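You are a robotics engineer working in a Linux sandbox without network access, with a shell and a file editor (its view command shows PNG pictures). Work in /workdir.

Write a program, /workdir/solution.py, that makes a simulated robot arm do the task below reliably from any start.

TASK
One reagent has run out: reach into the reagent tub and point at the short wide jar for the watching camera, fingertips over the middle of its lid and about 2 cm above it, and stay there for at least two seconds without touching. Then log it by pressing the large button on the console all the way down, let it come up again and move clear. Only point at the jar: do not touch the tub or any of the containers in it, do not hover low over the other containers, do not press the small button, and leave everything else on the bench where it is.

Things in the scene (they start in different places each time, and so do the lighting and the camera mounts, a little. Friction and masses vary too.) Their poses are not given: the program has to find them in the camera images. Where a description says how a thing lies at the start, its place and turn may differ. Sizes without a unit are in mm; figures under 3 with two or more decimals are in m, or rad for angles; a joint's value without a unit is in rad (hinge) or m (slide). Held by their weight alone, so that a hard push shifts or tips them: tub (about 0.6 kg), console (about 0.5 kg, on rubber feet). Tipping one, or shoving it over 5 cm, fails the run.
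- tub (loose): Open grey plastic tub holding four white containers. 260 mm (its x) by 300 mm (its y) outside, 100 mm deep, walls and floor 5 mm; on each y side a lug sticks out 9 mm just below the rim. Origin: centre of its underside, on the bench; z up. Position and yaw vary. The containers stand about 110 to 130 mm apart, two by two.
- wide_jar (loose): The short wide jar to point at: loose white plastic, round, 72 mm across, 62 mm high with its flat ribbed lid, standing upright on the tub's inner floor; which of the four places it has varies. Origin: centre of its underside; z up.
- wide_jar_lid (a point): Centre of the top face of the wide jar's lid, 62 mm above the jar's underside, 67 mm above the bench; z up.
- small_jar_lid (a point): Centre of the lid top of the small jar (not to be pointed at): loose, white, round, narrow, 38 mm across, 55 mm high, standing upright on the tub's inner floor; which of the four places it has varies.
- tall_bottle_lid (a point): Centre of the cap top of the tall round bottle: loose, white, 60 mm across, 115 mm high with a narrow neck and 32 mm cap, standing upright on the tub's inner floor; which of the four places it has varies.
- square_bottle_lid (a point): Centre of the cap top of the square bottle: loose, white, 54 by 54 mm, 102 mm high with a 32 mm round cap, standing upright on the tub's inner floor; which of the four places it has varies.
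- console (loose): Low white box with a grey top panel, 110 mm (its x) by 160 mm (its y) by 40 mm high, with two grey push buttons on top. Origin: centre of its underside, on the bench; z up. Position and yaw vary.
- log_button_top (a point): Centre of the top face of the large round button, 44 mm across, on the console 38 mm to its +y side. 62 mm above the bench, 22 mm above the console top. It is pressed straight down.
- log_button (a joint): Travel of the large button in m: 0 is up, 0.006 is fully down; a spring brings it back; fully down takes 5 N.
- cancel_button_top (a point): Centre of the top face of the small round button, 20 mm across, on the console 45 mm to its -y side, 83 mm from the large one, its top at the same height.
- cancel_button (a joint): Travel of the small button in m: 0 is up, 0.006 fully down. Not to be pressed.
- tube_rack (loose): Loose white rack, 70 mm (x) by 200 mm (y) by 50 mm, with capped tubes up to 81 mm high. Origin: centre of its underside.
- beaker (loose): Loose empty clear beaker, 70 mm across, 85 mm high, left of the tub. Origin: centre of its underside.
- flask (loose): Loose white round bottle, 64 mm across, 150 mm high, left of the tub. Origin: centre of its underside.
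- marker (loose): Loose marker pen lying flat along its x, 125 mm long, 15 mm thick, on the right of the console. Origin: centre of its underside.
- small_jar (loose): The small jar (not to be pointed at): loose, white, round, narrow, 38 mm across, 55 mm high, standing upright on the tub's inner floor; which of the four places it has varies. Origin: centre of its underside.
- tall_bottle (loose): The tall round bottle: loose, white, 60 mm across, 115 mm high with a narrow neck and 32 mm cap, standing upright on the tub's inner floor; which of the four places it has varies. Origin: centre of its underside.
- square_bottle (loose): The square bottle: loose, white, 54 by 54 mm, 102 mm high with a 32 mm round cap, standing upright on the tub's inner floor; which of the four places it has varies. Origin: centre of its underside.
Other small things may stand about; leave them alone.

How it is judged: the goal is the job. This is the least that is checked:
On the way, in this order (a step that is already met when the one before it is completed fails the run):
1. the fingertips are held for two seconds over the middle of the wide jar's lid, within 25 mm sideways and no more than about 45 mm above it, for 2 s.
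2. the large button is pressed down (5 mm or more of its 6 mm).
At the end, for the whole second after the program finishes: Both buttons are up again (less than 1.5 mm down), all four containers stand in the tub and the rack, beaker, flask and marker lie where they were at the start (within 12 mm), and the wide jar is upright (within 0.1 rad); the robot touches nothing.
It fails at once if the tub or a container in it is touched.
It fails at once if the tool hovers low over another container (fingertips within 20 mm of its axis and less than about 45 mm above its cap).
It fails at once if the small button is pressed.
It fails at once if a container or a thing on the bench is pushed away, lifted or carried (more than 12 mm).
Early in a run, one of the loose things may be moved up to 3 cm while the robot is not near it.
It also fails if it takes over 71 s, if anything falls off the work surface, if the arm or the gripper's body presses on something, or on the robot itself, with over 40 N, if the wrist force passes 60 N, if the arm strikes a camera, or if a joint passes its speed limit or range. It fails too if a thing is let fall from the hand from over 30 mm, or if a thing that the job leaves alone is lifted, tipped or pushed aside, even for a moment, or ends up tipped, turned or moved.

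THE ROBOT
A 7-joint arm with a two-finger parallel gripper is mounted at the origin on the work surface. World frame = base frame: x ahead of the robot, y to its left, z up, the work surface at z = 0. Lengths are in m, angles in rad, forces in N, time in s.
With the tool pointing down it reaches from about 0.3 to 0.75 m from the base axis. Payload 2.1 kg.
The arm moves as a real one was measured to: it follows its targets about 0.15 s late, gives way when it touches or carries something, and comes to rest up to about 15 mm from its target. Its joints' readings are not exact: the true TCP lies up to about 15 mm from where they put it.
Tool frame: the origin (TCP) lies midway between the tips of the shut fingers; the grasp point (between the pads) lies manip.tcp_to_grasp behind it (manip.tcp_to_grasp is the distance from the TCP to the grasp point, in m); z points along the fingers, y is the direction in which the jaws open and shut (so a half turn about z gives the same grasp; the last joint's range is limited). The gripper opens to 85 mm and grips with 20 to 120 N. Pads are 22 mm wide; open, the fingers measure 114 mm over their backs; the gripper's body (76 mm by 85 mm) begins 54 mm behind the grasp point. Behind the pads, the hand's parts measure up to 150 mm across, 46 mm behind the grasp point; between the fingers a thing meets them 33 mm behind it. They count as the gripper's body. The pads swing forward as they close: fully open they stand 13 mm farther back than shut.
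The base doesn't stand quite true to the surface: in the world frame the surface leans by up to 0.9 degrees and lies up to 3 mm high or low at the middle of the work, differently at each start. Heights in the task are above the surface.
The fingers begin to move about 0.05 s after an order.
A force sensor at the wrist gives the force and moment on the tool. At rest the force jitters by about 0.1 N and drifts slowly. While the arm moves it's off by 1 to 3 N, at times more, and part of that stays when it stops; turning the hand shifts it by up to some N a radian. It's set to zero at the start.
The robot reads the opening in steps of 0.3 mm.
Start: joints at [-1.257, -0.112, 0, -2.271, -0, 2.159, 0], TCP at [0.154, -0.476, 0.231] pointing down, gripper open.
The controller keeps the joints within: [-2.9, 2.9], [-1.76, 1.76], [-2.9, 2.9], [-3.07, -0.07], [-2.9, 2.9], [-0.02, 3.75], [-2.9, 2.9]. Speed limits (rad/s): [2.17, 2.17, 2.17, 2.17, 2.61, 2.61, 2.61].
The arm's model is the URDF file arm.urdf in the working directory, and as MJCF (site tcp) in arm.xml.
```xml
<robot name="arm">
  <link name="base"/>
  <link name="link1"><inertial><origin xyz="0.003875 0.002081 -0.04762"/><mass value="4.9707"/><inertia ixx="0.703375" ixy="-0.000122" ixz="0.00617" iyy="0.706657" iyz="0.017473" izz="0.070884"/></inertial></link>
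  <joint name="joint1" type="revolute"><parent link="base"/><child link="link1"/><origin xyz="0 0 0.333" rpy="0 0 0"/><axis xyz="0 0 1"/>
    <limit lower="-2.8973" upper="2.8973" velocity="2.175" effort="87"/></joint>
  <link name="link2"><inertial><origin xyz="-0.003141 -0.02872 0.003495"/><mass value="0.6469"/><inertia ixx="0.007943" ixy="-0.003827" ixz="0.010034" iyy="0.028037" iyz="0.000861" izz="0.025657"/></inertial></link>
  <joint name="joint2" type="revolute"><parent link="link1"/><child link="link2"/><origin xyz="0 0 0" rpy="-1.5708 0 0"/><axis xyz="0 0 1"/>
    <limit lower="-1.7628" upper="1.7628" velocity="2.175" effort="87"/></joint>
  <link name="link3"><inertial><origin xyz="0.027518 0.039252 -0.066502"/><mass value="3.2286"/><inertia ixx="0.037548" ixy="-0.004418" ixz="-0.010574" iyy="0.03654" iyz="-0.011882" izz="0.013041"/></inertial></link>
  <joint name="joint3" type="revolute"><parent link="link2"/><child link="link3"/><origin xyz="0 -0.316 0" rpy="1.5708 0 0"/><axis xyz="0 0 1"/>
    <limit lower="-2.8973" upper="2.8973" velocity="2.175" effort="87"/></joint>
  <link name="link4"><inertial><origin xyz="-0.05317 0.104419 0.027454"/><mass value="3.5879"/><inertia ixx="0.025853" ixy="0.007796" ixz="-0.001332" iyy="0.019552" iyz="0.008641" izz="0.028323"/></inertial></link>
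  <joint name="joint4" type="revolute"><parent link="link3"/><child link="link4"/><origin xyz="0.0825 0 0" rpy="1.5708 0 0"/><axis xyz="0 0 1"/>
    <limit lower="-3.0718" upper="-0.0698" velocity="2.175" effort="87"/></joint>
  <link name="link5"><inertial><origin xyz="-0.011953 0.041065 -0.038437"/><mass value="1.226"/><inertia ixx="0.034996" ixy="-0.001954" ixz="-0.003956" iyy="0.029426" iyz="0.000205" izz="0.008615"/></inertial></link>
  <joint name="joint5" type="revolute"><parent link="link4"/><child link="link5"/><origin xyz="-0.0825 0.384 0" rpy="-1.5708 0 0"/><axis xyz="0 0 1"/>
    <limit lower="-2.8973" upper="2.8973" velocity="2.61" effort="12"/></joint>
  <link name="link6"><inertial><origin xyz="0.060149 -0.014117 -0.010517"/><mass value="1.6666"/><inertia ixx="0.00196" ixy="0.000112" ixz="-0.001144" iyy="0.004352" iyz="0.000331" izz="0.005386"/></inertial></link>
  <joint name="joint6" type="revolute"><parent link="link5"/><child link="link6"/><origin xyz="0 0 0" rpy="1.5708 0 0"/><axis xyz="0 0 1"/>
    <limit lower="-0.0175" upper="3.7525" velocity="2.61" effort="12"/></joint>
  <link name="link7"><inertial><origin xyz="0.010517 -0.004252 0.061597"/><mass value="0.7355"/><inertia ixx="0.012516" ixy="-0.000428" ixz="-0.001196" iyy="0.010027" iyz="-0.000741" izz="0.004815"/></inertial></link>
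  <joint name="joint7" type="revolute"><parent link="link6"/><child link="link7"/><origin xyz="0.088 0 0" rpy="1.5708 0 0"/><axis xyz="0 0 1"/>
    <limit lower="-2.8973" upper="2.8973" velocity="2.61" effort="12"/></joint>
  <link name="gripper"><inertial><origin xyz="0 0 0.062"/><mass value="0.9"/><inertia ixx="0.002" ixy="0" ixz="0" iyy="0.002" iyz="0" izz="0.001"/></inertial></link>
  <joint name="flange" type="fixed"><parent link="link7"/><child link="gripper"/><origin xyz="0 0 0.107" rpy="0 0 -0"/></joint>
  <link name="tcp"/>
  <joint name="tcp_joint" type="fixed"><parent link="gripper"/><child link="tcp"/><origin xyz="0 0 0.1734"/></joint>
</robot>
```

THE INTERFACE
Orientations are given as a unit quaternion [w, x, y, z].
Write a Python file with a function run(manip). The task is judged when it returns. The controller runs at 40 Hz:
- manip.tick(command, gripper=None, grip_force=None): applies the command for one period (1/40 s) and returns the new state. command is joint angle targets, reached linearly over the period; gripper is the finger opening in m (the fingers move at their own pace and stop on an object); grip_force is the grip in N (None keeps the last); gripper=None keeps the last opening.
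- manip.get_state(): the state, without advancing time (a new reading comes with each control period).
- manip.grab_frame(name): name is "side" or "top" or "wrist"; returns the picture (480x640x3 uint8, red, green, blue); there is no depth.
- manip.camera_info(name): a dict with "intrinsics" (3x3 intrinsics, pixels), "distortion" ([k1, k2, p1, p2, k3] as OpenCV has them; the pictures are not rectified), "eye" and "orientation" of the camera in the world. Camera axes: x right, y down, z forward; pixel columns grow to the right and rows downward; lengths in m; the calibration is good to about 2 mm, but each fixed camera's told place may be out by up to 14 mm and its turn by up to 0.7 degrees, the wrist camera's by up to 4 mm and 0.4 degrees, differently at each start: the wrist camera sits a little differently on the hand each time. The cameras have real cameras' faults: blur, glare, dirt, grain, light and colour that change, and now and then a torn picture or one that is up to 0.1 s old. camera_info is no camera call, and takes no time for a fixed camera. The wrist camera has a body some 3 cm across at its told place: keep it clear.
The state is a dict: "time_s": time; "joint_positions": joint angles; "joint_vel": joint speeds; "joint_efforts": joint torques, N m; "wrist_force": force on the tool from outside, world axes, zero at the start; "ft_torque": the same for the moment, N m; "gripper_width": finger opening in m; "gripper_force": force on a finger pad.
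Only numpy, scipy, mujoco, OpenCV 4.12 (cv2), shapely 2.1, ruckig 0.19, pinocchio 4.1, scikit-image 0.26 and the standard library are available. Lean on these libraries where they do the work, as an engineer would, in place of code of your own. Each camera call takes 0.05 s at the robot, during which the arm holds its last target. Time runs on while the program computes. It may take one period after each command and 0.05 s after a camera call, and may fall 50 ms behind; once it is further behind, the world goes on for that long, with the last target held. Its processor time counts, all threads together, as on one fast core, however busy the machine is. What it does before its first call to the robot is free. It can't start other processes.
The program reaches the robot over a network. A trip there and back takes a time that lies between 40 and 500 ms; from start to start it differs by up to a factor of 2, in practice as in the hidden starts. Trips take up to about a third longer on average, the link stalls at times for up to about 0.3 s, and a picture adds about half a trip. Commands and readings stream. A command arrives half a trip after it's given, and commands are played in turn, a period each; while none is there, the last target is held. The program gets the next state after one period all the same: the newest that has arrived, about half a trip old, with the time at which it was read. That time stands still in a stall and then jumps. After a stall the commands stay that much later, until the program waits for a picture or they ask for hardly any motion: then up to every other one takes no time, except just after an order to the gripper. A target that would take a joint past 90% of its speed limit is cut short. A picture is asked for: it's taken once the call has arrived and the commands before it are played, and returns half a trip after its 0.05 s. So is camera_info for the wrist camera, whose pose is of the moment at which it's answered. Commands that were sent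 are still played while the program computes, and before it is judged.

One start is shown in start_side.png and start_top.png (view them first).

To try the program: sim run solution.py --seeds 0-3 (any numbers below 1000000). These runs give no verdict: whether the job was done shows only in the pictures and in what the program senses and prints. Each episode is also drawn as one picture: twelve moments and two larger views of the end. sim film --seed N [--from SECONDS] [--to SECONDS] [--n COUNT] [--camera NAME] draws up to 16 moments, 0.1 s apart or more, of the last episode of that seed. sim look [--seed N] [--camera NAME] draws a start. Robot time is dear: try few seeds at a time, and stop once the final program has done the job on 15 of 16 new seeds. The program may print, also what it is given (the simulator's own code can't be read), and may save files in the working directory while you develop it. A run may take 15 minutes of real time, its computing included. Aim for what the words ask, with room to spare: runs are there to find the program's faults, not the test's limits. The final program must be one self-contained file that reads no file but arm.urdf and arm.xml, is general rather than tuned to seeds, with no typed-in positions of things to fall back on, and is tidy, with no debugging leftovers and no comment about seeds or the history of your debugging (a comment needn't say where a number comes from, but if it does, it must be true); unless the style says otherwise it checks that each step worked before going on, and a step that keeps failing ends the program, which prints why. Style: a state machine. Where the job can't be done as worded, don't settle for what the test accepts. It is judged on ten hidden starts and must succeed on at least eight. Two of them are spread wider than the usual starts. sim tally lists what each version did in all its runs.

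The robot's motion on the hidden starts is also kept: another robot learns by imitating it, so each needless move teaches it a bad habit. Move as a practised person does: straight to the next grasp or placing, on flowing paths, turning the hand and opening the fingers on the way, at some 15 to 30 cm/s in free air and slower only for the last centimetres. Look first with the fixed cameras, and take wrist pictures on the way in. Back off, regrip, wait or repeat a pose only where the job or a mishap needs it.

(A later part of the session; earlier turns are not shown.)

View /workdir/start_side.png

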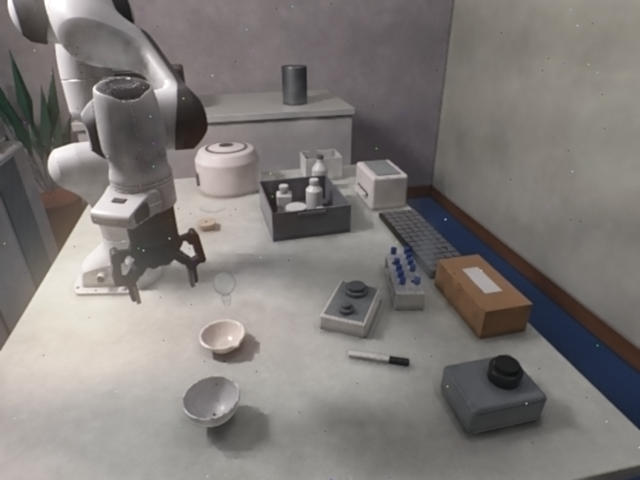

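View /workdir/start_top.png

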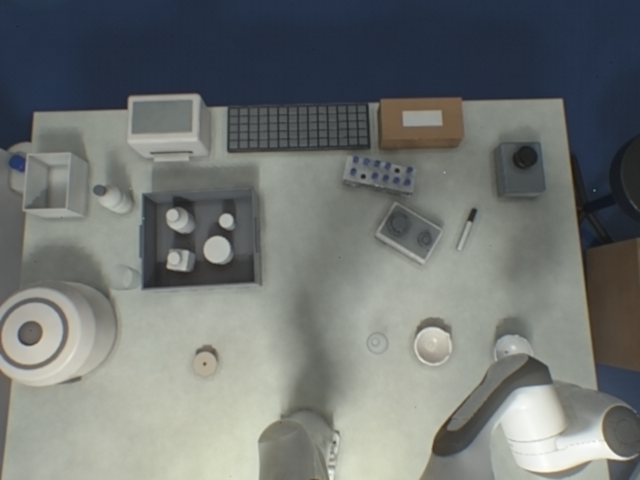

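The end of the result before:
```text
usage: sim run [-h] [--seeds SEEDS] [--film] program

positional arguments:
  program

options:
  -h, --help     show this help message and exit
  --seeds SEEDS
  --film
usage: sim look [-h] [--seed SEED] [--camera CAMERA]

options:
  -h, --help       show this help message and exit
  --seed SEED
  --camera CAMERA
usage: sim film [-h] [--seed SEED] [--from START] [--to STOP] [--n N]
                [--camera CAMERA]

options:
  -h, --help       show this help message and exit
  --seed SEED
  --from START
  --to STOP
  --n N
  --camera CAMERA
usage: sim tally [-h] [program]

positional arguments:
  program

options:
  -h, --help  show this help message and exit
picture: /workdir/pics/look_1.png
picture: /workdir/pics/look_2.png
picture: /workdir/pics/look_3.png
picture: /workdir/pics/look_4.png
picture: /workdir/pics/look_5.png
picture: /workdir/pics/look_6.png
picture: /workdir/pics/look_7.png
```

```bash
cd /workdir; python -c "
import cv2,numpy as np
im=[cv2.imread(f'pics/look_{i}.png') for i in range(1,8)]
print([i.shape for i in im])
cv2.imwrite('m.png',np.vstack([np.hstack(im[0:3]),np.hstack(im[3:6])]))"
```

View /workdir/m.png

View /workdir/pics/look_7.png

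```text
[(480, 640, 3), (480, 640, 3), (480, 640, 3), (480, 640, 3), (480, 640, 3), (480, 640, 3), (480, 640, 3)]
```

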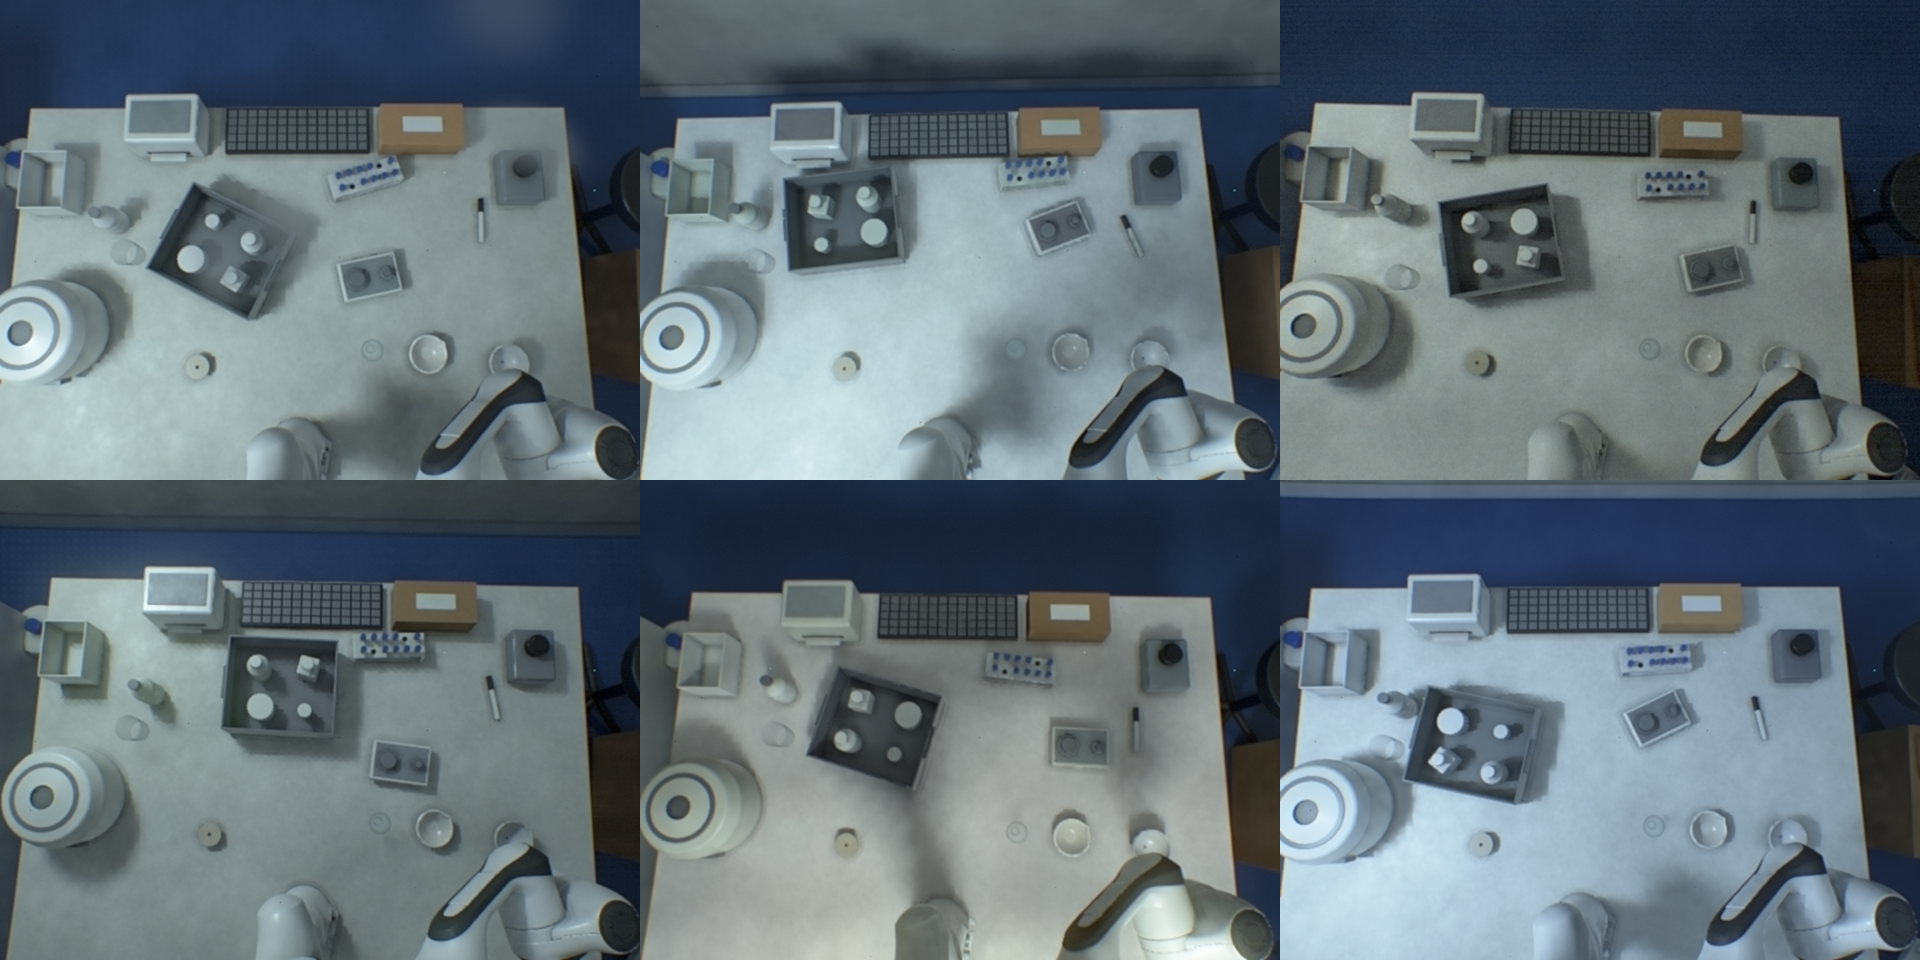

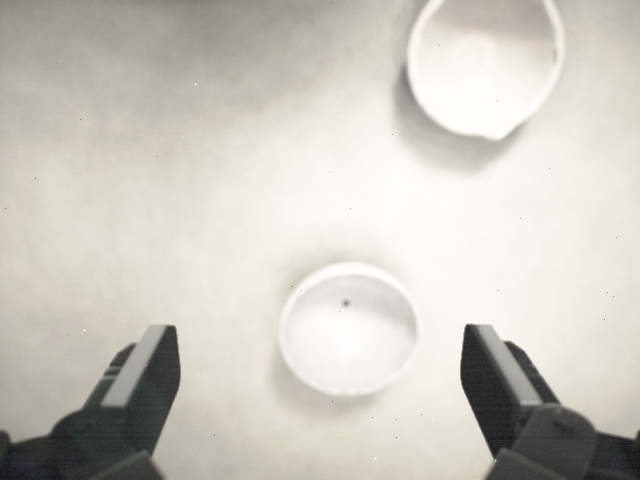

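```bash
cd /workdir; mkdir -p dev data; cat > dev/probe.py <<'E'
import numpy as np, pickle, time
def run(manip):
    s=manip.get_state(); print(s)
    d={}
    for n in ['top','side','wrist']:
        i=manip.camera_info(n); print(n,i, manip.get_state()['time_s'])
        d[n]=(i,manip.grab_frame(n)); print(manip.get_state()['time_s'])
    print(manip.tcp_to_grasp, [a for a in dir(manip) if not a.startswith('_')])
    q=np.array(s['joint_positions'])
    for k in range(50):
        s=manip.tick(q,gripper=0.0)
        if k%5==0: print(s['time_s'],s['gripper_width'])
    d['w2']=(manip.camera_info('wrist'),manip.grab_frame('wrist')); d['s']=s
    pickle.dump(d,open('data/probe.pkl','wb'))
E
sim run dev/probe.py --seeds 0; ls data pics
```

```text
seed 0: ran (3.44 s)
  peaks (forces smoothed over 0.04 s; joint_speed as a share of its limit): {'wrist_N': 0.14, 'joint_speed': 0.01}
  printed:
    {'time_s': 0.0, 'joint_positions': array([-1.25700635e+00, -1.07979032e-01,  1.23050962e-05, -2.27040027e+00,
           -6.45088907e-08,  2.15930285e+00,  1.20798334e-05]), 'joint_vel': array([-0.00297781, -0.00123165, -0.00264489,  0.00050672,  0.00166916,
            0.00536624,  0.0003181 ]), 'joint_efforts': array([ -0.07884273, -26.79319881,  -0.172267  ,  22.91170918,
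             0.57996116,   2.54639575,  -0.05295184]), 'wrist_force': array([0., 0., 0.]), 'ft_torque': array([-0.00235018, -0.00152018, -0.00353504]), 'gripper_force': 0.0, 'gripper_width': 0.085344}
    top {'intrinsics': array([[438.34666667,   0.        , 319.5       ],
           [  0.        , 438.34666667, 239.5       ],
           [  0.        ,   0.        ,   1.        ]]), 'distortion': array([-0.05,  0.06,  0.  ,  0.  ,  0.  ]), 'eye': array([ 0.36276391, -0.06908581,  1.22858128]), 'orientation': array([ 0.05750406, -0.70013767,  0.70969687, -0.05320598])} 0.0
    0.1333
    side {'intrinsics': array([[438.34666667,   0.        , 319.5       ],
           [  0.        , 438.34666667, 239.5       ],
           [  0.        ,   0.        ,   1.        ]]), 'distortion': array([-0.05,  0.06,  0.  ,  0.  ,  0.  ]), 'eye': array([ 0.27170133, -1.16121524,  0.65425129]), 'orientation': array([-0.52416817,  0.84341145, -0.10022082,  0.06213413])} 0.1333
    0.3167
    wrist {'intrinsics': array([[493.37,   0.  , 316.42],
           [  0.  , 493.37, 217.2 ],
           [  0.  ,   0.  ,   1.  ]]), 'distortion': array([0., 0., 0., 0., 0.]), 'eye': array([ 0.12929827, -0.3956389 ,  0.37300068]), 'orientation': array([0.1623865 , 0.97430162, 0.15392768, 0.02594695])} 0.4
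    0.575
    0.0187 ['IKError', 'camera_info', 'get_state', 'grab_frame', 'tcp_to_grasp', 'tick']
    0.6 0.085344
    0.725 0.084074
    0.85 0.067564
    0.975 0.049021999999999996
    1.1 0.029464
    1.225 0.009651999999999999
    1.35 0.0
    1.475 0.0
    1.6 0.0
    1.725 0.0
seed 0 drawn, picture: /workdir/pics/film_1_0.png
1 run
data:
probe.pkl

pics:
film_1_0.png
look_1.png
look_2.png
look_3.png
look_4.png
look_5.png
look_6.png
look_7.png
```

```bash
cd /workdir; cat > dev/a.py <<'E'
import pickle,cv2,numpy as np,mujoco
from scipy.spatial.transform import Rotation as Ro
np.set_printoptions(precision=4,suppress=True)
d=pickle.load(open('data/probe.pkl','rb'))
cv2.imwrite('m.png',np.hstack([d['wrist'][1],d['w2'][1]])[...,::-1])
m=mujoco.MjModel.from_xml_path('arm.xml');D=mujoco.MjData(m)
D.qpos[:]=d['s']['joint_positions'];mujoco.mj_kinematics(m,D)
p=D.site_xpos[0];R=D.site_xmat[0].reshape(3,3);print(p,R)
for k in['wrist','w2']:
  i=d[k][0];Rc=Ro.from_quat(i['orientation'],scalar_first=True).as_matrix()
  print(R.T@(i['eye']-p));print(R.T@Rc)
  c=Rc.T@(p-i['eye']);u=i['intrinsics']@c;print(u/u[2],c)
E
python dev/a.py
```

View /workdir/m.png

View /workdir/pics/film_1_0.png

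```text
[ 0.1542 -0.4752  0.2285] [[ 0.3087 -0.9512 -0.0017]
 [-0.9512 -0.3087  0.0052]
 [-0.0055 -0.     -1.    ]]
[-0.0842 -0.0009 -0.144 ]
[[ 0.0003  0.9441  0.3296]
 [-1.      0.0005 -0.0004]
 [-0.0006 -0.3296  0.9441]]
[313.665  313.5579   1.    ] [-0.0009  0.032   0.1637]
[-0.0841 -0.0009 -0.143 ]
[[ 0.0003  0.9449  0.3274]
 [-1.      0.0005 -0.0004]
 [-0.0006 -0.3274  0.9449]]
[313.6501 316.0567   1.    ] [-0.0009  0.0326  0.1627]
```

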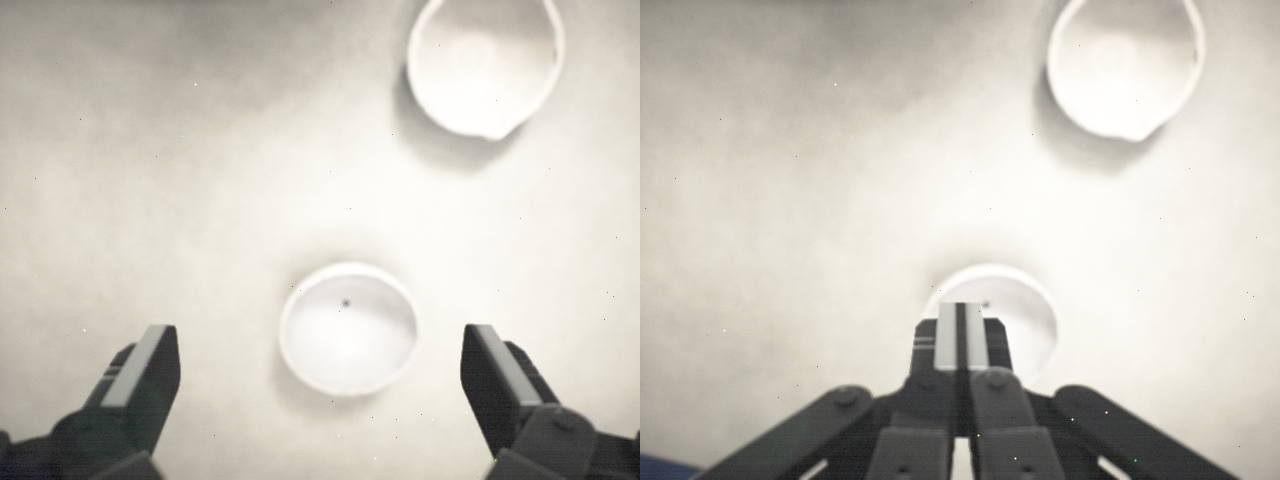

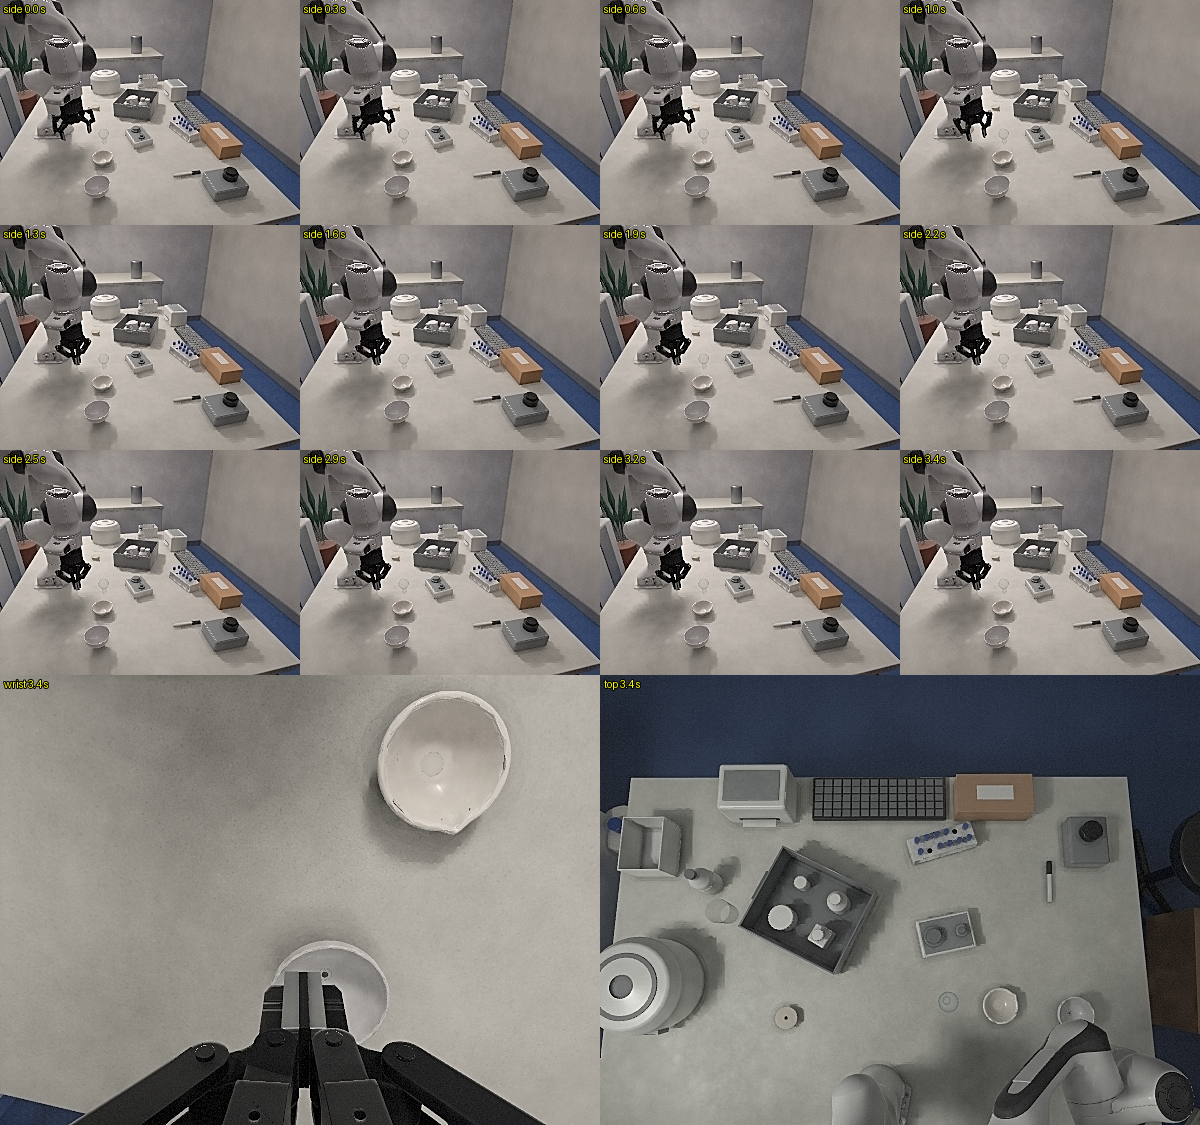

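```bash
cd /workdir; mkdir -p data/top; time (for s in $(seq 0 79); do f=$(sim look --seed $s --camera top | awk '{print $2}'); mv $f data/top/$s.png; done); python -c "
import cv2,numpy as np
im=[cv2.imread(f'data/top/{i}.png')[110:350,90:530] for i in range(6,36)]
cv2.imwrite('m.png',np.vstack([np.hstack(im[i:i+5]) for i in range(0,30,5)]))
im=[cv2.resize(cv2.imread(f'data/top/{i}.png')[170:330,320:480],None,fx=3,fy=3,interpolation=cv2.INTER_CUBIC) for i in range(0,8)]
cv2.imwrite('m2.png',np.vstack([np.hstack(im[i:i+4]) for i in range(0,8,4)]))"
```

View /workdir/m.png

View /workdir/m2.png

```text

real	4m35.954s
user	0m2.645s
sys	0m0.725s
```

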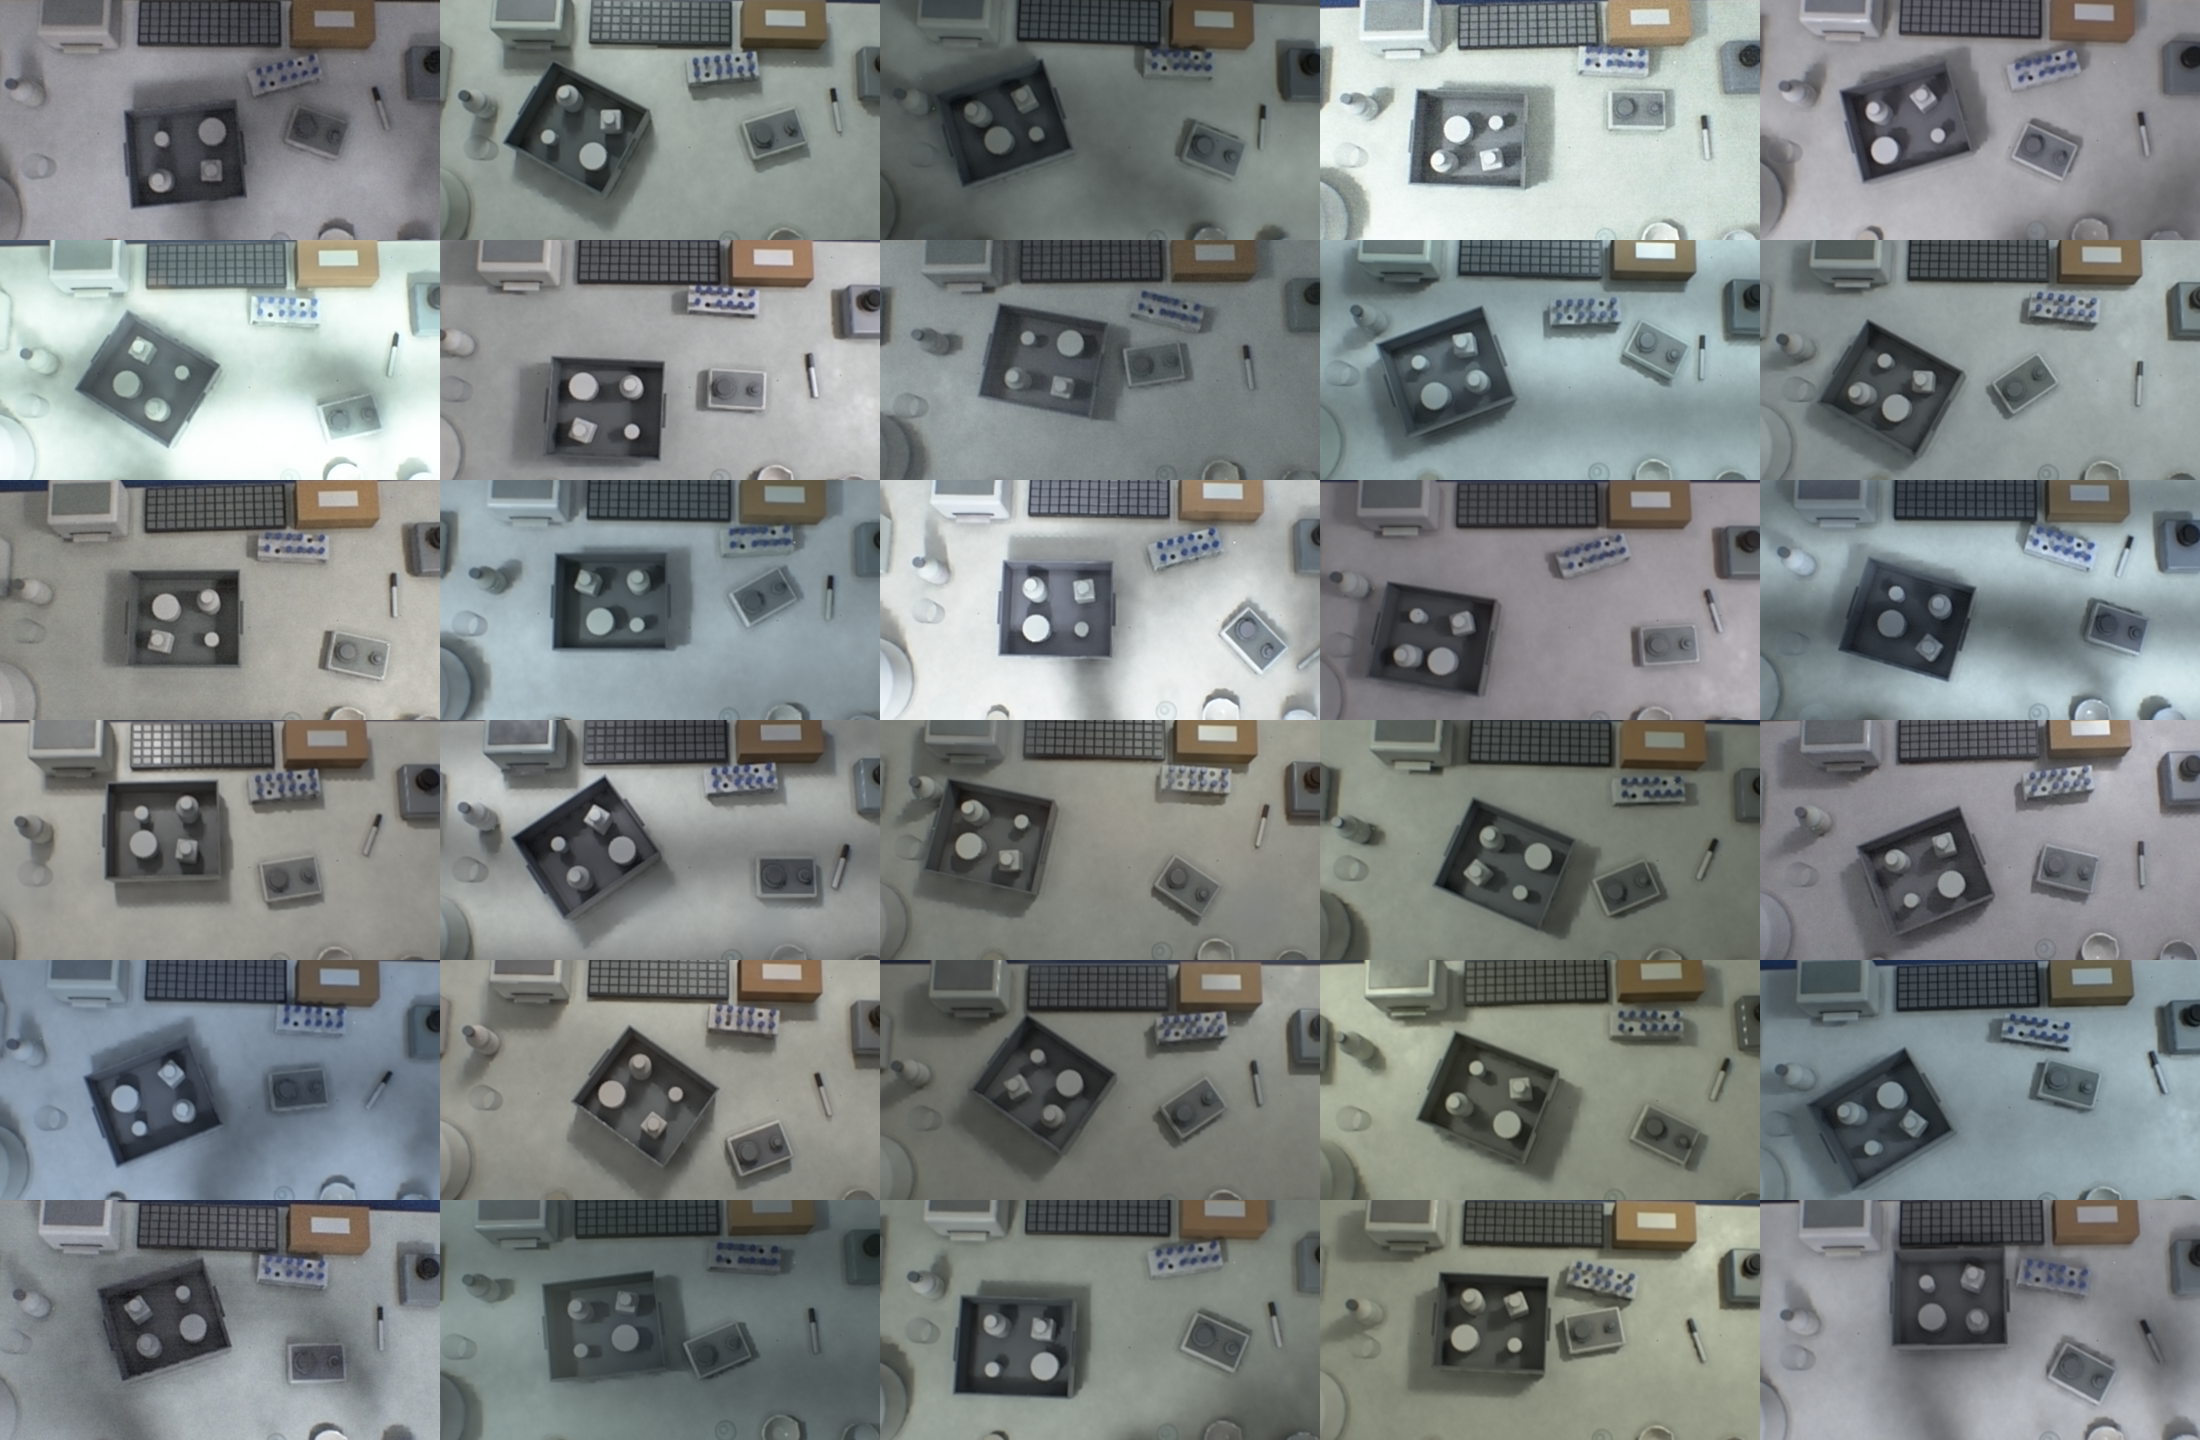

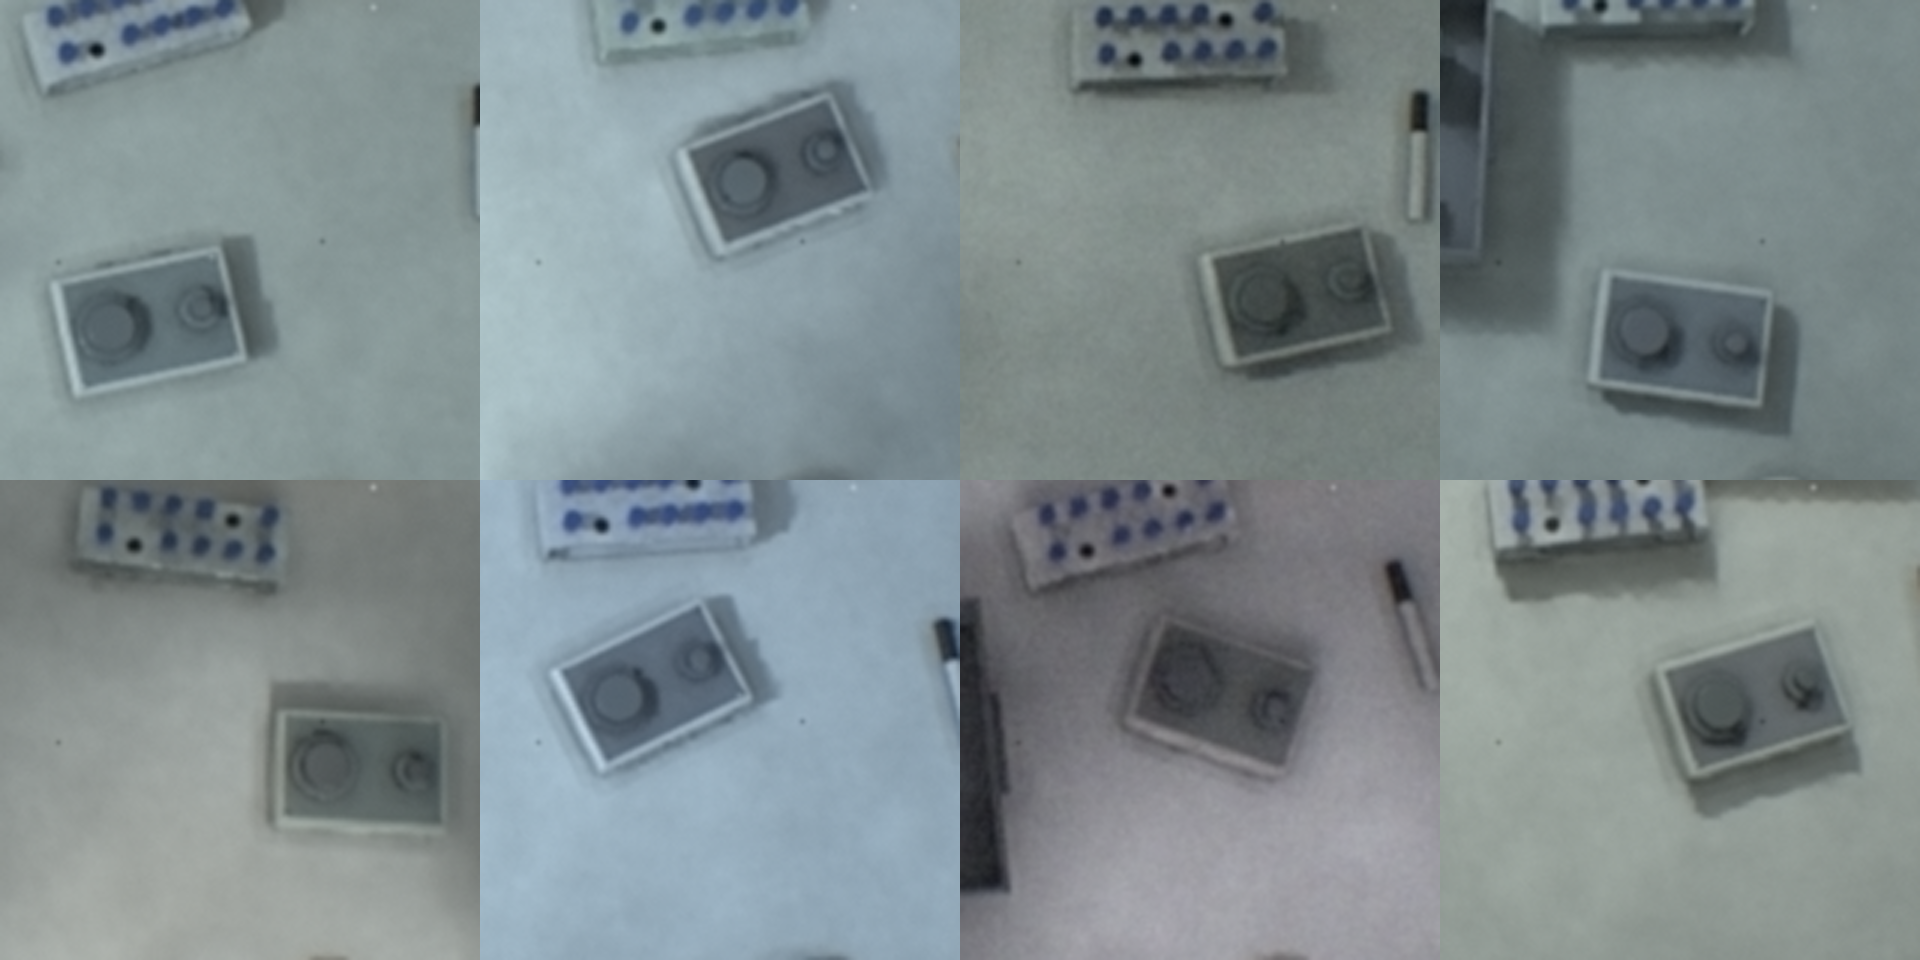

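```bash
cd /workdir; cat > dev/vis.py <<'E'
import cv2, numpy as np
from dataclasses import dataclass
from scipy.spatial.transform import Rotation

@dataclass
class View:
    gray: np.ndarray
    K: np.ndarray
    dist: np.ndarray
    eye: np.ndarray
    R: np.ndarray
    @classmethod
    def of(cls, image, info):
        gray = cv2.medianBlur(cv2.cvtColor(image, cv2.COLOR_RGB2GRAY), 3)
        R = Rotation.from_quat(info["orientation"], scalar_first=True).as_matrix()
        return cls(np.log(gray.astype(np.float32) + 10), np.asarray(info["intrinsics"], float),
                   np.asarray(info["distortion"], float), np.asarray(info["eye"], float), R)
    def project(self, points):
        c = (points - self.eye) @ self.R
        xy = c[..., :2] / c[..., 2:]
        r2 = (xy ** 2).sum(-1, keepdims=True)
        k1, k2, _, _, k3 = self.dist
        xy = xy * (1 + r2 * (k1 + r2 * (k2 + r2 * k3)))
        return xy * self.K.diagonal()[:2] + self.K[:2, 2]
    def sample(self, points):
        uv = self.project(points).astype(np.float32)
        return cv2.remap(self.gray, uv, None, cv2.INTER_LINEAR, borderMode=cv2.BORDER_REPLICATE)

class EdgeMap:
    def __init__(self, view, lo, hi, z, step, soft=0.03):
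        self.lo, self.z, self.step = np.asarray(lo), z, step
        x, y = np.meshgrid(np.arange(lo[0], hi[0], step), np.arange(lo[1], hi[1], step))
        self.img = img = cv2.GaussianBlur(view.sample(np.dstack([x, y, np.full_like(x, z)])), (0, 0), 0.7)
        g = np.dstack([cv2.Sobel(img, -1, 1, 0), cv2.Sobel(img, -1, 0, 1)]) / 8
        self.field = g / np.sqrt((g ** 2).sum(-1, keepdims=True) + soft ** 2)
    def scores(self, points, normals):
        half = int(np.abs(points).max() / self.step) + 2
        kernel = np.zeros((2 * half + 1, 2 * half + 1, 2), np.float32)
        col, row = np.round(points / self.step).astype(int).T + half
        np.add.at(kernel, (row, col), normals / len(points))
        return sum(cv2.filter2D(self.field[..., i], -1, kernel[..., i], borderType=cv2.BORDER_CONSTANT) for i in (0, 1))
    def place(self,row,col): return np.array([*(self.lo+self.step*np.array([col,row])),self.z])

def circle(r, n=72):
    a = np.linspace(0, 2*np.pi, n, endpoint=False)
    u = np.c_[np.cos(a), np.sin(a)]
    return r*u, u
def rectangle(sx, sy, n=30):
    t = np.linspace(-.95,.95,n); one=np.ones(n)
    p = np.vstack([np.c_[one,t],np.c_[-one,t],np.c_[t,one],np.c_[t,-one]])*[sx/2,sy/2]
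    return p, np.repeat([[1.,0],[-1,0],[0,1],[0,-1]],n,axis=0)
def rot(a): return np.array([[np.cos(a),-np.sin(a)],[np.sin(a),np.cos(a)]])
E
cat > dev/t1.py <<'E'
import sys,pickle,time; sys.path.insert(0,'dev')
from vis import *
info=pickle.load(open('data/probe.pkl','rb'))['top'][0]
def peaks(S,r,n=2):
    S=S.copy();o=[]
    for _ in range(n):
        i,j=np.unravel_index(S.argmax(),S.shape);o.append((S[i,j],i,j));cv2.circle(S,(int(j),int(i)),r,-9,-1)
    return o
for s in range(80):
    v=View.of(cv2.imread(f'data/top/{s}.png')[...,::-1].copy(),info);t=time.time()
    lo,hi=(.2,-.65),(.9,.65)
    E=EdgeMap(v,lo,hi,.1,.006);p,n=rectangle(.26,.30)
    Y=np.radians(np.arange(0,180,4));A=np.array([E.scores(p@rot(a).T,n@rot(a).T) for a in Y]);T=peaks(A.max(0),15)
    tub=E.place(*T[0][1:]);ty=Y[A[:,T[0][1],T[0][2]].argmax()]
    E=EdgeMap(v,tub[:2]-.16,tub[:2]+.16,.067,.002);p,n=circle(.036);J=peaks(E.scores(p,-n),20);jar=E.place(*J[0][1:])
    E=EdgeMap(v,lo,hi,.04,.003);p,n=rectangle(.098,.148)
    Y=np.radians(np.arange(0,180,5));A=np.array([E.scores(p@rot(a).T,n@rot(a).T) for a in Y]);C=peaks(A.max(0),25)
    print(s,'tub %.2f %.2f'%(T[0][0],T[1][0]),tub[:2].round(2),'jar %.2f %.2f'%(J[0][0],J[1][0]),(rot(ty).T@(jar-tub)[:2]).round(3),'con %.2f %.2f'%(C[0][0],C[1][0]),E.place(*C[0][1:])[:2].round(2),E.place(*C[1][1:])[:2].round(2),round(time.time()-t,2))
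E
python dev/t1.py
```

```text
0 tub 0.81 0.68 [0.52 0.21] jar 0.98 0.63 [ 0.052 -0.059] con 0.85 0.81 [0.84 0.13] [ 0.84 -0.04] 0.61
1 tub 0.83 0.64 [0.59 0.26] jar 0.98 0.83 [-0.024 -0.085] con 0.81 0.80 [0.83 0.12] [ 0.83 -0.13] 0.59
2 tub 0.85 0.72 [0.55 0.21] jar 0.99 0.72 [ 0.036 -0.072] con 0.82 0.81 [0.84 0.12] [ 0.83 -0.14] 0.52
3 tub 0.73 0.61 [0.61 0.03] jar 0.99 0.71 [ 0.033 -0.068] con 0.65 0.63 [ 0.86 -0.17] [ 0.76 -0.32] 0.52
4 tub 0.94 0.51 [0.53 0.16] jar 0.99 0.92 [-0.054  0.072] con 0.78 0.76 [0.83 0.09] [ 0.82 -0.16] 0.53
5 tub 0.81 0.48 [0.49 0.24] jar 0.99 0.67 [-0.039 -0.115] con 0.85 0.80 [0.84 0.12] [ 0.84 -0.13] 0.54
6 tub 0.93 0.51 [0.48 0.05] jar 0.98 0.74 [ 0.055 -0.072] con 0.86 0.82 [ 0.54 -0.3 ] [0.84 0.12] 0.55
7 tub 0.81 0.59 [0.55 0.15] jar 0.99 0.82 [0.055 0.041] con 0.84 0.83 [ 0.83 -0.17] [ 0.54 -0.35] 0.61
8 tub 0.93 0.47 [0.57 0.21] jar 0.98 0.79 [-0.031  0.037] con 0.78 0.77 [ 0.84 -0.05] [ 0.84 -0.14] 0.63
9 tub 0.83 0.50 [0.53 0.14] jar 0.98 0.67 [0.022 0.05 ] con 0.82 0.79 [0.83 0.12] [ 0.83 -0.07] 0.65
10 tub 0.88 0.59 [0.57 0.15] jar 0.99 0.78 [-0.047  0.089] con 0.74 0.65 [ 0.51 -0.23] [ 0.86 -0.14] 0.67
11 tub 0.95 0.52 [0.52 0.15] jar 0.97 0.68 [ 0.043 -0.046] con 0.79 0.76 [0.83 0.1 ] [ 0.83 -0.15] 0.5
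12 tub 0.88 0.61 [0.44 0.11] jar 0.98 0.78 [0.066 0.058] con 0.81 0.81 [0.84 0.12] [ 0.84 -0.13] 0.5
13 tub 0.86 0.52 [0.57 0.12] jar 0.98 0.55 [-0.064  0.062] con 0.79 0.78 [ 0.84 -0.14] [0.85 0.12] 0.5
14 tub 0.91 0.55 [0.55 0.22] jar 0.97 0.84 [-0.053  0.047] con 0.80 0.65 [ 0.61 -0.36] [0.83 0.35] 0.51
15 tub 0.93 0.50 [0.49 0.2 ] jar 0.98 0.71 [0.035 0.031] con 0.81 0.76 [ 0.84 -0.16] [ 0.85 -0.02] 0.54
16 tub 0.87 0.50 [0.52 0.06] jar 0.97 0.63 [-0.031 -0.048] con 0.83 0.81 [0.82 0.1 ] [ 0.82 -0.15] 0.56
17 tub 0.93 0.61 [0.57 0.09] jar 0.98 0.79 [-0.048  0.038] con 0.79 0.75 [ 0.85 -0.16] [ 0.59 -0.32] 0.48
18 tub 0.88 0.48 [0.55 0.08] jar 0.99 0.68 [-0.048  0.06 ] con 0.68 0.66 [ 0.46 -0.46] [ 0.86 -0.16] 0.52
19 tub 0.94 0.46 [0.47 0.24] jar 0.98 0.87 [0.053 0.026] con 0.82 0.80 [ 0.83 -0.13] [0.83 0.13] 0.56
20 tub 0.96 0.55 [0.52 0.15] jar 0.98 0.80 [ 0.023 -0.043] con 0.77 0.70 [ 0.85 -0.12] [ 0.5  -0.43] 0.76
21 tub 0.85 0.50 [0.6 0.1] jar 0.98 0.57 [-0.036  0.07 ] con 0.85 0.79 [ 0.83 -0.12] [0.83 0.14] 0.79
22 tub 0.96 0.62 [0.56 0.16] jar 0.99 0.67 [-0.065 -0.069] con 0.93 0.83 [ 0.47 -0.38] [0.84 0.11] 0.78
23 tub 0.82 0.52 [0.57 0.25] jar 0.98 0.70 [ 0.022 -0.067] con 0.69 0.67 [ 0.75 -0.34] [ 0.43 -0.27] 0.79
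24 tub 0.85 0.49 [0.51 0.04] jar 0.99 0.66 [-0.051  0.056] con 0.80 0.78 [ 0.83 -0.17] [0.84 0.  ] 0.79
25 tub 0.87 0.69 [0.48 0.09] jar 0.99 0.68 [-0.043  0.039] con 0.78 0.63 [0.85 0.12] [ 0.46 -0.25] 0.8
26 tub 0.88 0.45 [0.51 0.13] jar 0.98 0.62 [0.049 0.077] con 0.80 0.77 [ 0.55 -0.25] [ 0.84 -0.16] 0.75
27 tub 0.83 0.61 [ 0.52 -0.02] jar 0.99 0.76 [ 0.055 -0.099] con 0.65 0.65 [ 0.85 -0.16] [ 0.36 -0.26] 0.53
28 tub 0.90 0.58 [0.55 0.12] jar 0.99 0.61 [-0.054  0.05 ] con 0.84 0.78 [0.82 0.09] [ 0.82 -0.07] 0.58
29 tub 0.87 0.67 [0.52 0.11] jar 0.99 0.60 [0.04  0.077] con 0.80 0.78 [ 0.43 -0.38] [ 0.84 -0.01] 0.52
30 tub 0.93 0.55 [0.47 0.23] jar 0.98 0.74 [ 0.044 -0.054] con 0.84 0.84 [0.82 0.12] [ 0.57 -0.29] 0.55
31 tub 0.95 0.52 [0.58 0.11] jar 0.98 0.75 [-0.044 -0.066] con 0.78 0.74 [0.83 0.12] [0.82 0.04] 0.58
32 tub 0.84 0.50 [0.55 0.1 ] jar 0.97 0.65 [-0.034 -0.038] con 0.68 0.60 [ 0.48 -0.2 ] [ 0.87 -0.13] 0.58
33 tub 0.88 0.69 [0.5 0.2] jar 0.99 0.80 [0.042 0.087] con 0.86 0.66 [ 0.51 -0.35] [0.43 0.29] 0.6
34 tub 0.91 0.65 [0.57 0.09] jar 0.98 0.81 [ 0.049 -0.069] con 0.83 0.81 [0.84 0.11] [ 0.83 -0.15] 0.57
35 tub 0.89 0.61 [0.61 0.05] jar 0.98 0.86 [-0.024  0.048] con 0.88 0.84 [ 0.43 -0.31] [0.84 0.12] 0.53
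36 tub 0.90 0.60 [0.61 0.08] jar 0.99 0.67 [-0.038  0.033] con 0.83 0.74 [ 0.84 -0.12] [ 0.85 -0.04] 0.55
37 tub 0.76 0.59 [0.58 0.18] jar 0.98 0.65 [0.063 0.082] con 0.79 0.79 [ 0.83 -0.16] [ 0.83 -0.01] 0.47
38 tub 0.84 0.66 [0.49 0.01] jar 0.99 0.68 [-0.035 -0.058] con 0.71 0.67 [ 0.48 -0.44] [0.57 0.12] 0.49
39 tub 0.88 0.53 [0.47 0.24] jar 0.99 0.81 [-0.011 -0.074] con 0.84 0.80 [0.84 0.12] [ 0.84 -0.02] 0.55
40 tub 0.83 0.46 [0.54 0.03] jar 0.98 0.71 [-0.055  0.011] con 0.81 0.79 [0.82 0.1 ] [ 0.82 -0.16] 0.55
41 tub 0.88 0.61 [0.6  0.14] jar 0.99 0.69 [0.051 0.091] con 0.71 0.68 [ 0.52 -0.35] [ 0.75 -0.17] 0.55
42 tub 0.84 0.59 [0.51 0.2 ] jar 0.99 0.73 [-0.07  -0.063] con 0.68 0.60 [ 0.59 -0.18] [0.6  0.14] 0.56
43 tub 0.93 0.50 [ 0.53 -0.03] jar 0.98 0.67 [ 0.006 -0.011] con 0.85 0.68 [ 0.54 -0.36] [ 0.85 -0.09] 0.56
44 tub 0.75 0.44 [0.5  0.03] jar 0.99 0.69 [-0.008  0.05 ] con 0.83 0.82 [ 0.83 -0.13] [0.83 0.12] 0.57
45 tub 0.82 0.68 [0.54 0.21] jar 0.99 0.77 [-0.04   0.072] con 0.85 0.83 [ 0.84 -0.16] [ 0.55 -0.34] 0.55
46 tub 0.89 0.55 [0.61 0.  ] jar 0.97 0.73 [ 0.045 -0.051] con 0.70 0.64 [ 0.44 -0.43] [ 0.75 -0.6 ] 0.55
47 tub 0.69 0.54 [0.56 0.2 ] jar 0.98 0.63 [-0.052 -0.08 ] con 0.86 0.67 [ 0.54 -0.44] [ 0.77 -0.31] 0.54
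48 tub 0.82 0.64 [0.51 0.18] jar 0.99 0.74 [0.052 0.052] con 0.84 0.73 [ 0.57 -0.39] [0.73 0.58] 0.56
49 tub 0.85 0.57 [0.44 0.2 ] jar 0.99 0.74 [0.065 0.04 ] con 0.89 0.80 [ 0.5  -0.36] [ 0.84 -0.01] 0.62
50 tub 0.95 0.56 [0.58 0.21] jar 0.97 0.90 [-0.036 -0.036] con 0.89 0.73 [ 0.52 -0.26] [ 0.85 -0.08] 0.55
51 tub 0.78 0.45 [0.49 0.06] jar 0.98 0.63 [-0.041  0.012] con 0.81 0.80 [0.84 0.11] [ 0.83 -0.15] 0.5
52 tub 0.92 0.62 [0.58 0.12] jar 0.98 0.77 [ 0.028 -0.043] con 0.84 0.83 [ 0.83 -0.13] [0.83 0.13] 0.46
53 tub 0.92 0.63 [0.59 0.15] jar 0.98 0.75 [ 0.039 -0.05 ] con 0.74 0.63 [ 0.56 -0.23] [ 0.73 -0.57] 0.5
54 tub 0.87 0.43 [0.48 0.1 ] jar 0.98 0.63 [0.05  0.046] con 0.68 0.66 [ 0.86 -0.14] [0.86 0.12] 0.46
55 tub 0.79 0.44 [0.51 0.06] jar 0.98 0.65 [-0.014 -0.048] con 0.72 0.71 [ 0.85 -0.14] [ 0.43 -0.41] 0.56
56 tub 0.84 0.55 [0.61 0.05] jar 0.99 0.80 [-0.035 -0.021] con 0.81 0.80 [0.84 0.13] [ 0.85 -0.12] 0.61
57 tub 0.86 0.71 [0.52 0.04] jar 0.99 0.76 [ 0.044 -0.061] con 0.83 0.81 [0.84 0.1 ] [ 0.84 -0.16] 0.52
58 tub 0.91 0.48 [0.55 0.18] jar 0.98 0.74 [ 0.046 -0.063] con 0.80 0.78 [ 0.81 -0.17] [ 0.49 -0.44] 0.48
59 tub 0.78 0.71 [0.57 0.07] jar 0.99 0.71 [ 0.054 -0.083] con 0.81 0.79 [ 0.5  -0.24] [ 0.84 -0.13] 0.46
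60 tub 0.89 0.51 [ 0.48 -0.01] jar 0.98 0.47 [0.036 0.025] con 0.73 0.68 [ 0.73 -0.6 ] [ 0.43 -0.33] 0.47
61 tub 0.83 0.50 [0.6  0.06] jar 0.99 0.73 [-0.03  -0.022] con 0.82 0.80 [ 0.83 -0.13] [0.83 0.12] 0.5
62 tub 0.87 0.55 [0.57 0.12] jar 0.97 0.80 [-0.059 -0.072] con 0.84 0.80 [ 0.84 -0.13] [0.84 0.13] 0.49
63 tub 0.89 0.74 [0.57 0.17] jar 0.99 0.64 [-0.041  0.078] con 0.77 0.71 [ 0.4  -0.24] [0.48 0.26] 0.47
64 tub 0.84 0.73 [0.61 0.2 ] jar 0.97 0.87 [ 0.067 -0.04 ] con 0.87 0.80 [ 0.53 -0.4 ] [0.84 0.12] 0.46
65 tub 0.83 0.52 [0.57 0.05] jar 0.98 0.87 [0.017 0.01 ] con 0.83 0.63 [ 0.58 -0.39] [0.71 0.1 ] 0.5
66 tub 0.88 0.46 [0.53 0.18] jar 0.98 0.70 [-0.039  0.049] con 0.93 0.80 [ 0.45 -0.43] [ 0.85 -0.16] 0.49
67 tub 0.86 0.64 [0.45 0.01] jar 0.99 0.81 [-0.062 -0.076] con 0.84 0.81 [0.84 0.13] [ 0.83 -0.13] 0.5
68 tub 0.89 0.50 [0.57 0.26] jar 0.98 0.91 [-0.036 -0.022] con 0.82 0.79 [0.82 0.1 ] [ 0.83 -0.16] 0.51
69 tub 0.87 0.57 [0.56 0.18] jar 0.97 0.75 [ 0.04 -0.06] con 0.81 0.72 [ 0.85 -0.15] [ 0.85 -0.07] 0.48
70 tub 0.92 0.44 [0.47 0.18] jar 0.98 0.78 [ 0.04  -0.058] con 0.75 0.73 [ 0.58 -0.31] [ 0.73 -0.6 ] 0.52
71 tub 0.89 0.68 [0.63 0.06] jar 0.98 0.70 [0.04  0.038] con 0.78 0.75 [ 0.85 -0.16] [0.85 0.02] 0.53
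72 tub 0.80 0.62 [0.59 0.06] jar 0.98 0.65 [-0.034  0.06 ] con 0.78 0.76 [ 0.82 -0.16] [0.82 0.04] 0.54
73 tub 0.86 0.60 [0.49 0.05] jar 0.99 0.69 [0.048 0.03 ] con 0.79 0.74 [ 0.85 -0.16] [ 0.85 -0.08] 0.54
74 tub 0.75 0.50 [0.51 0.13] jar 0.99 0.66 [ 0.044 -0.053] con 0.80 0.77 [ 0.82 -0.14] [ 0.49 -0.33] 0.49
75 tub 0.85 0.52 [0.56 0.  ] jar 0.99 0.84 [0.032 0.024] con 0.84 0.78 [0.82 0.11] [0.83 0.03] 0.47
76 tub 0.94 0.53 [0.61 0.26] jar 0.97 0.90 [-0.045 -0.046] con 0.86 0.68 [ 0.52 -0.19] [ 0.75 -0.6 ] 0.47
77 tub 0.80 0.46 [0.5  0.06] jar 0.98 0.60 [0.047 0.047] con 0.82 0.81 [0.84 0.09] [ 0.83 -0.16] 0.48
78 tub 0.70 0.69 [0.6  0.12] jar 0.69 0.66 [0.144 0.035] con 0.78 0.64 [ 0.52 -0.23] [0.73 0.6 ] 0.45
79 tub 0.93 0.60 [0.61 0.02] jar 0.99 0.88 [-0.054 -0.044] con 0.85 0.79 [0.84 0.1 ] [ 0.84 -0.1 ] 0.47
```

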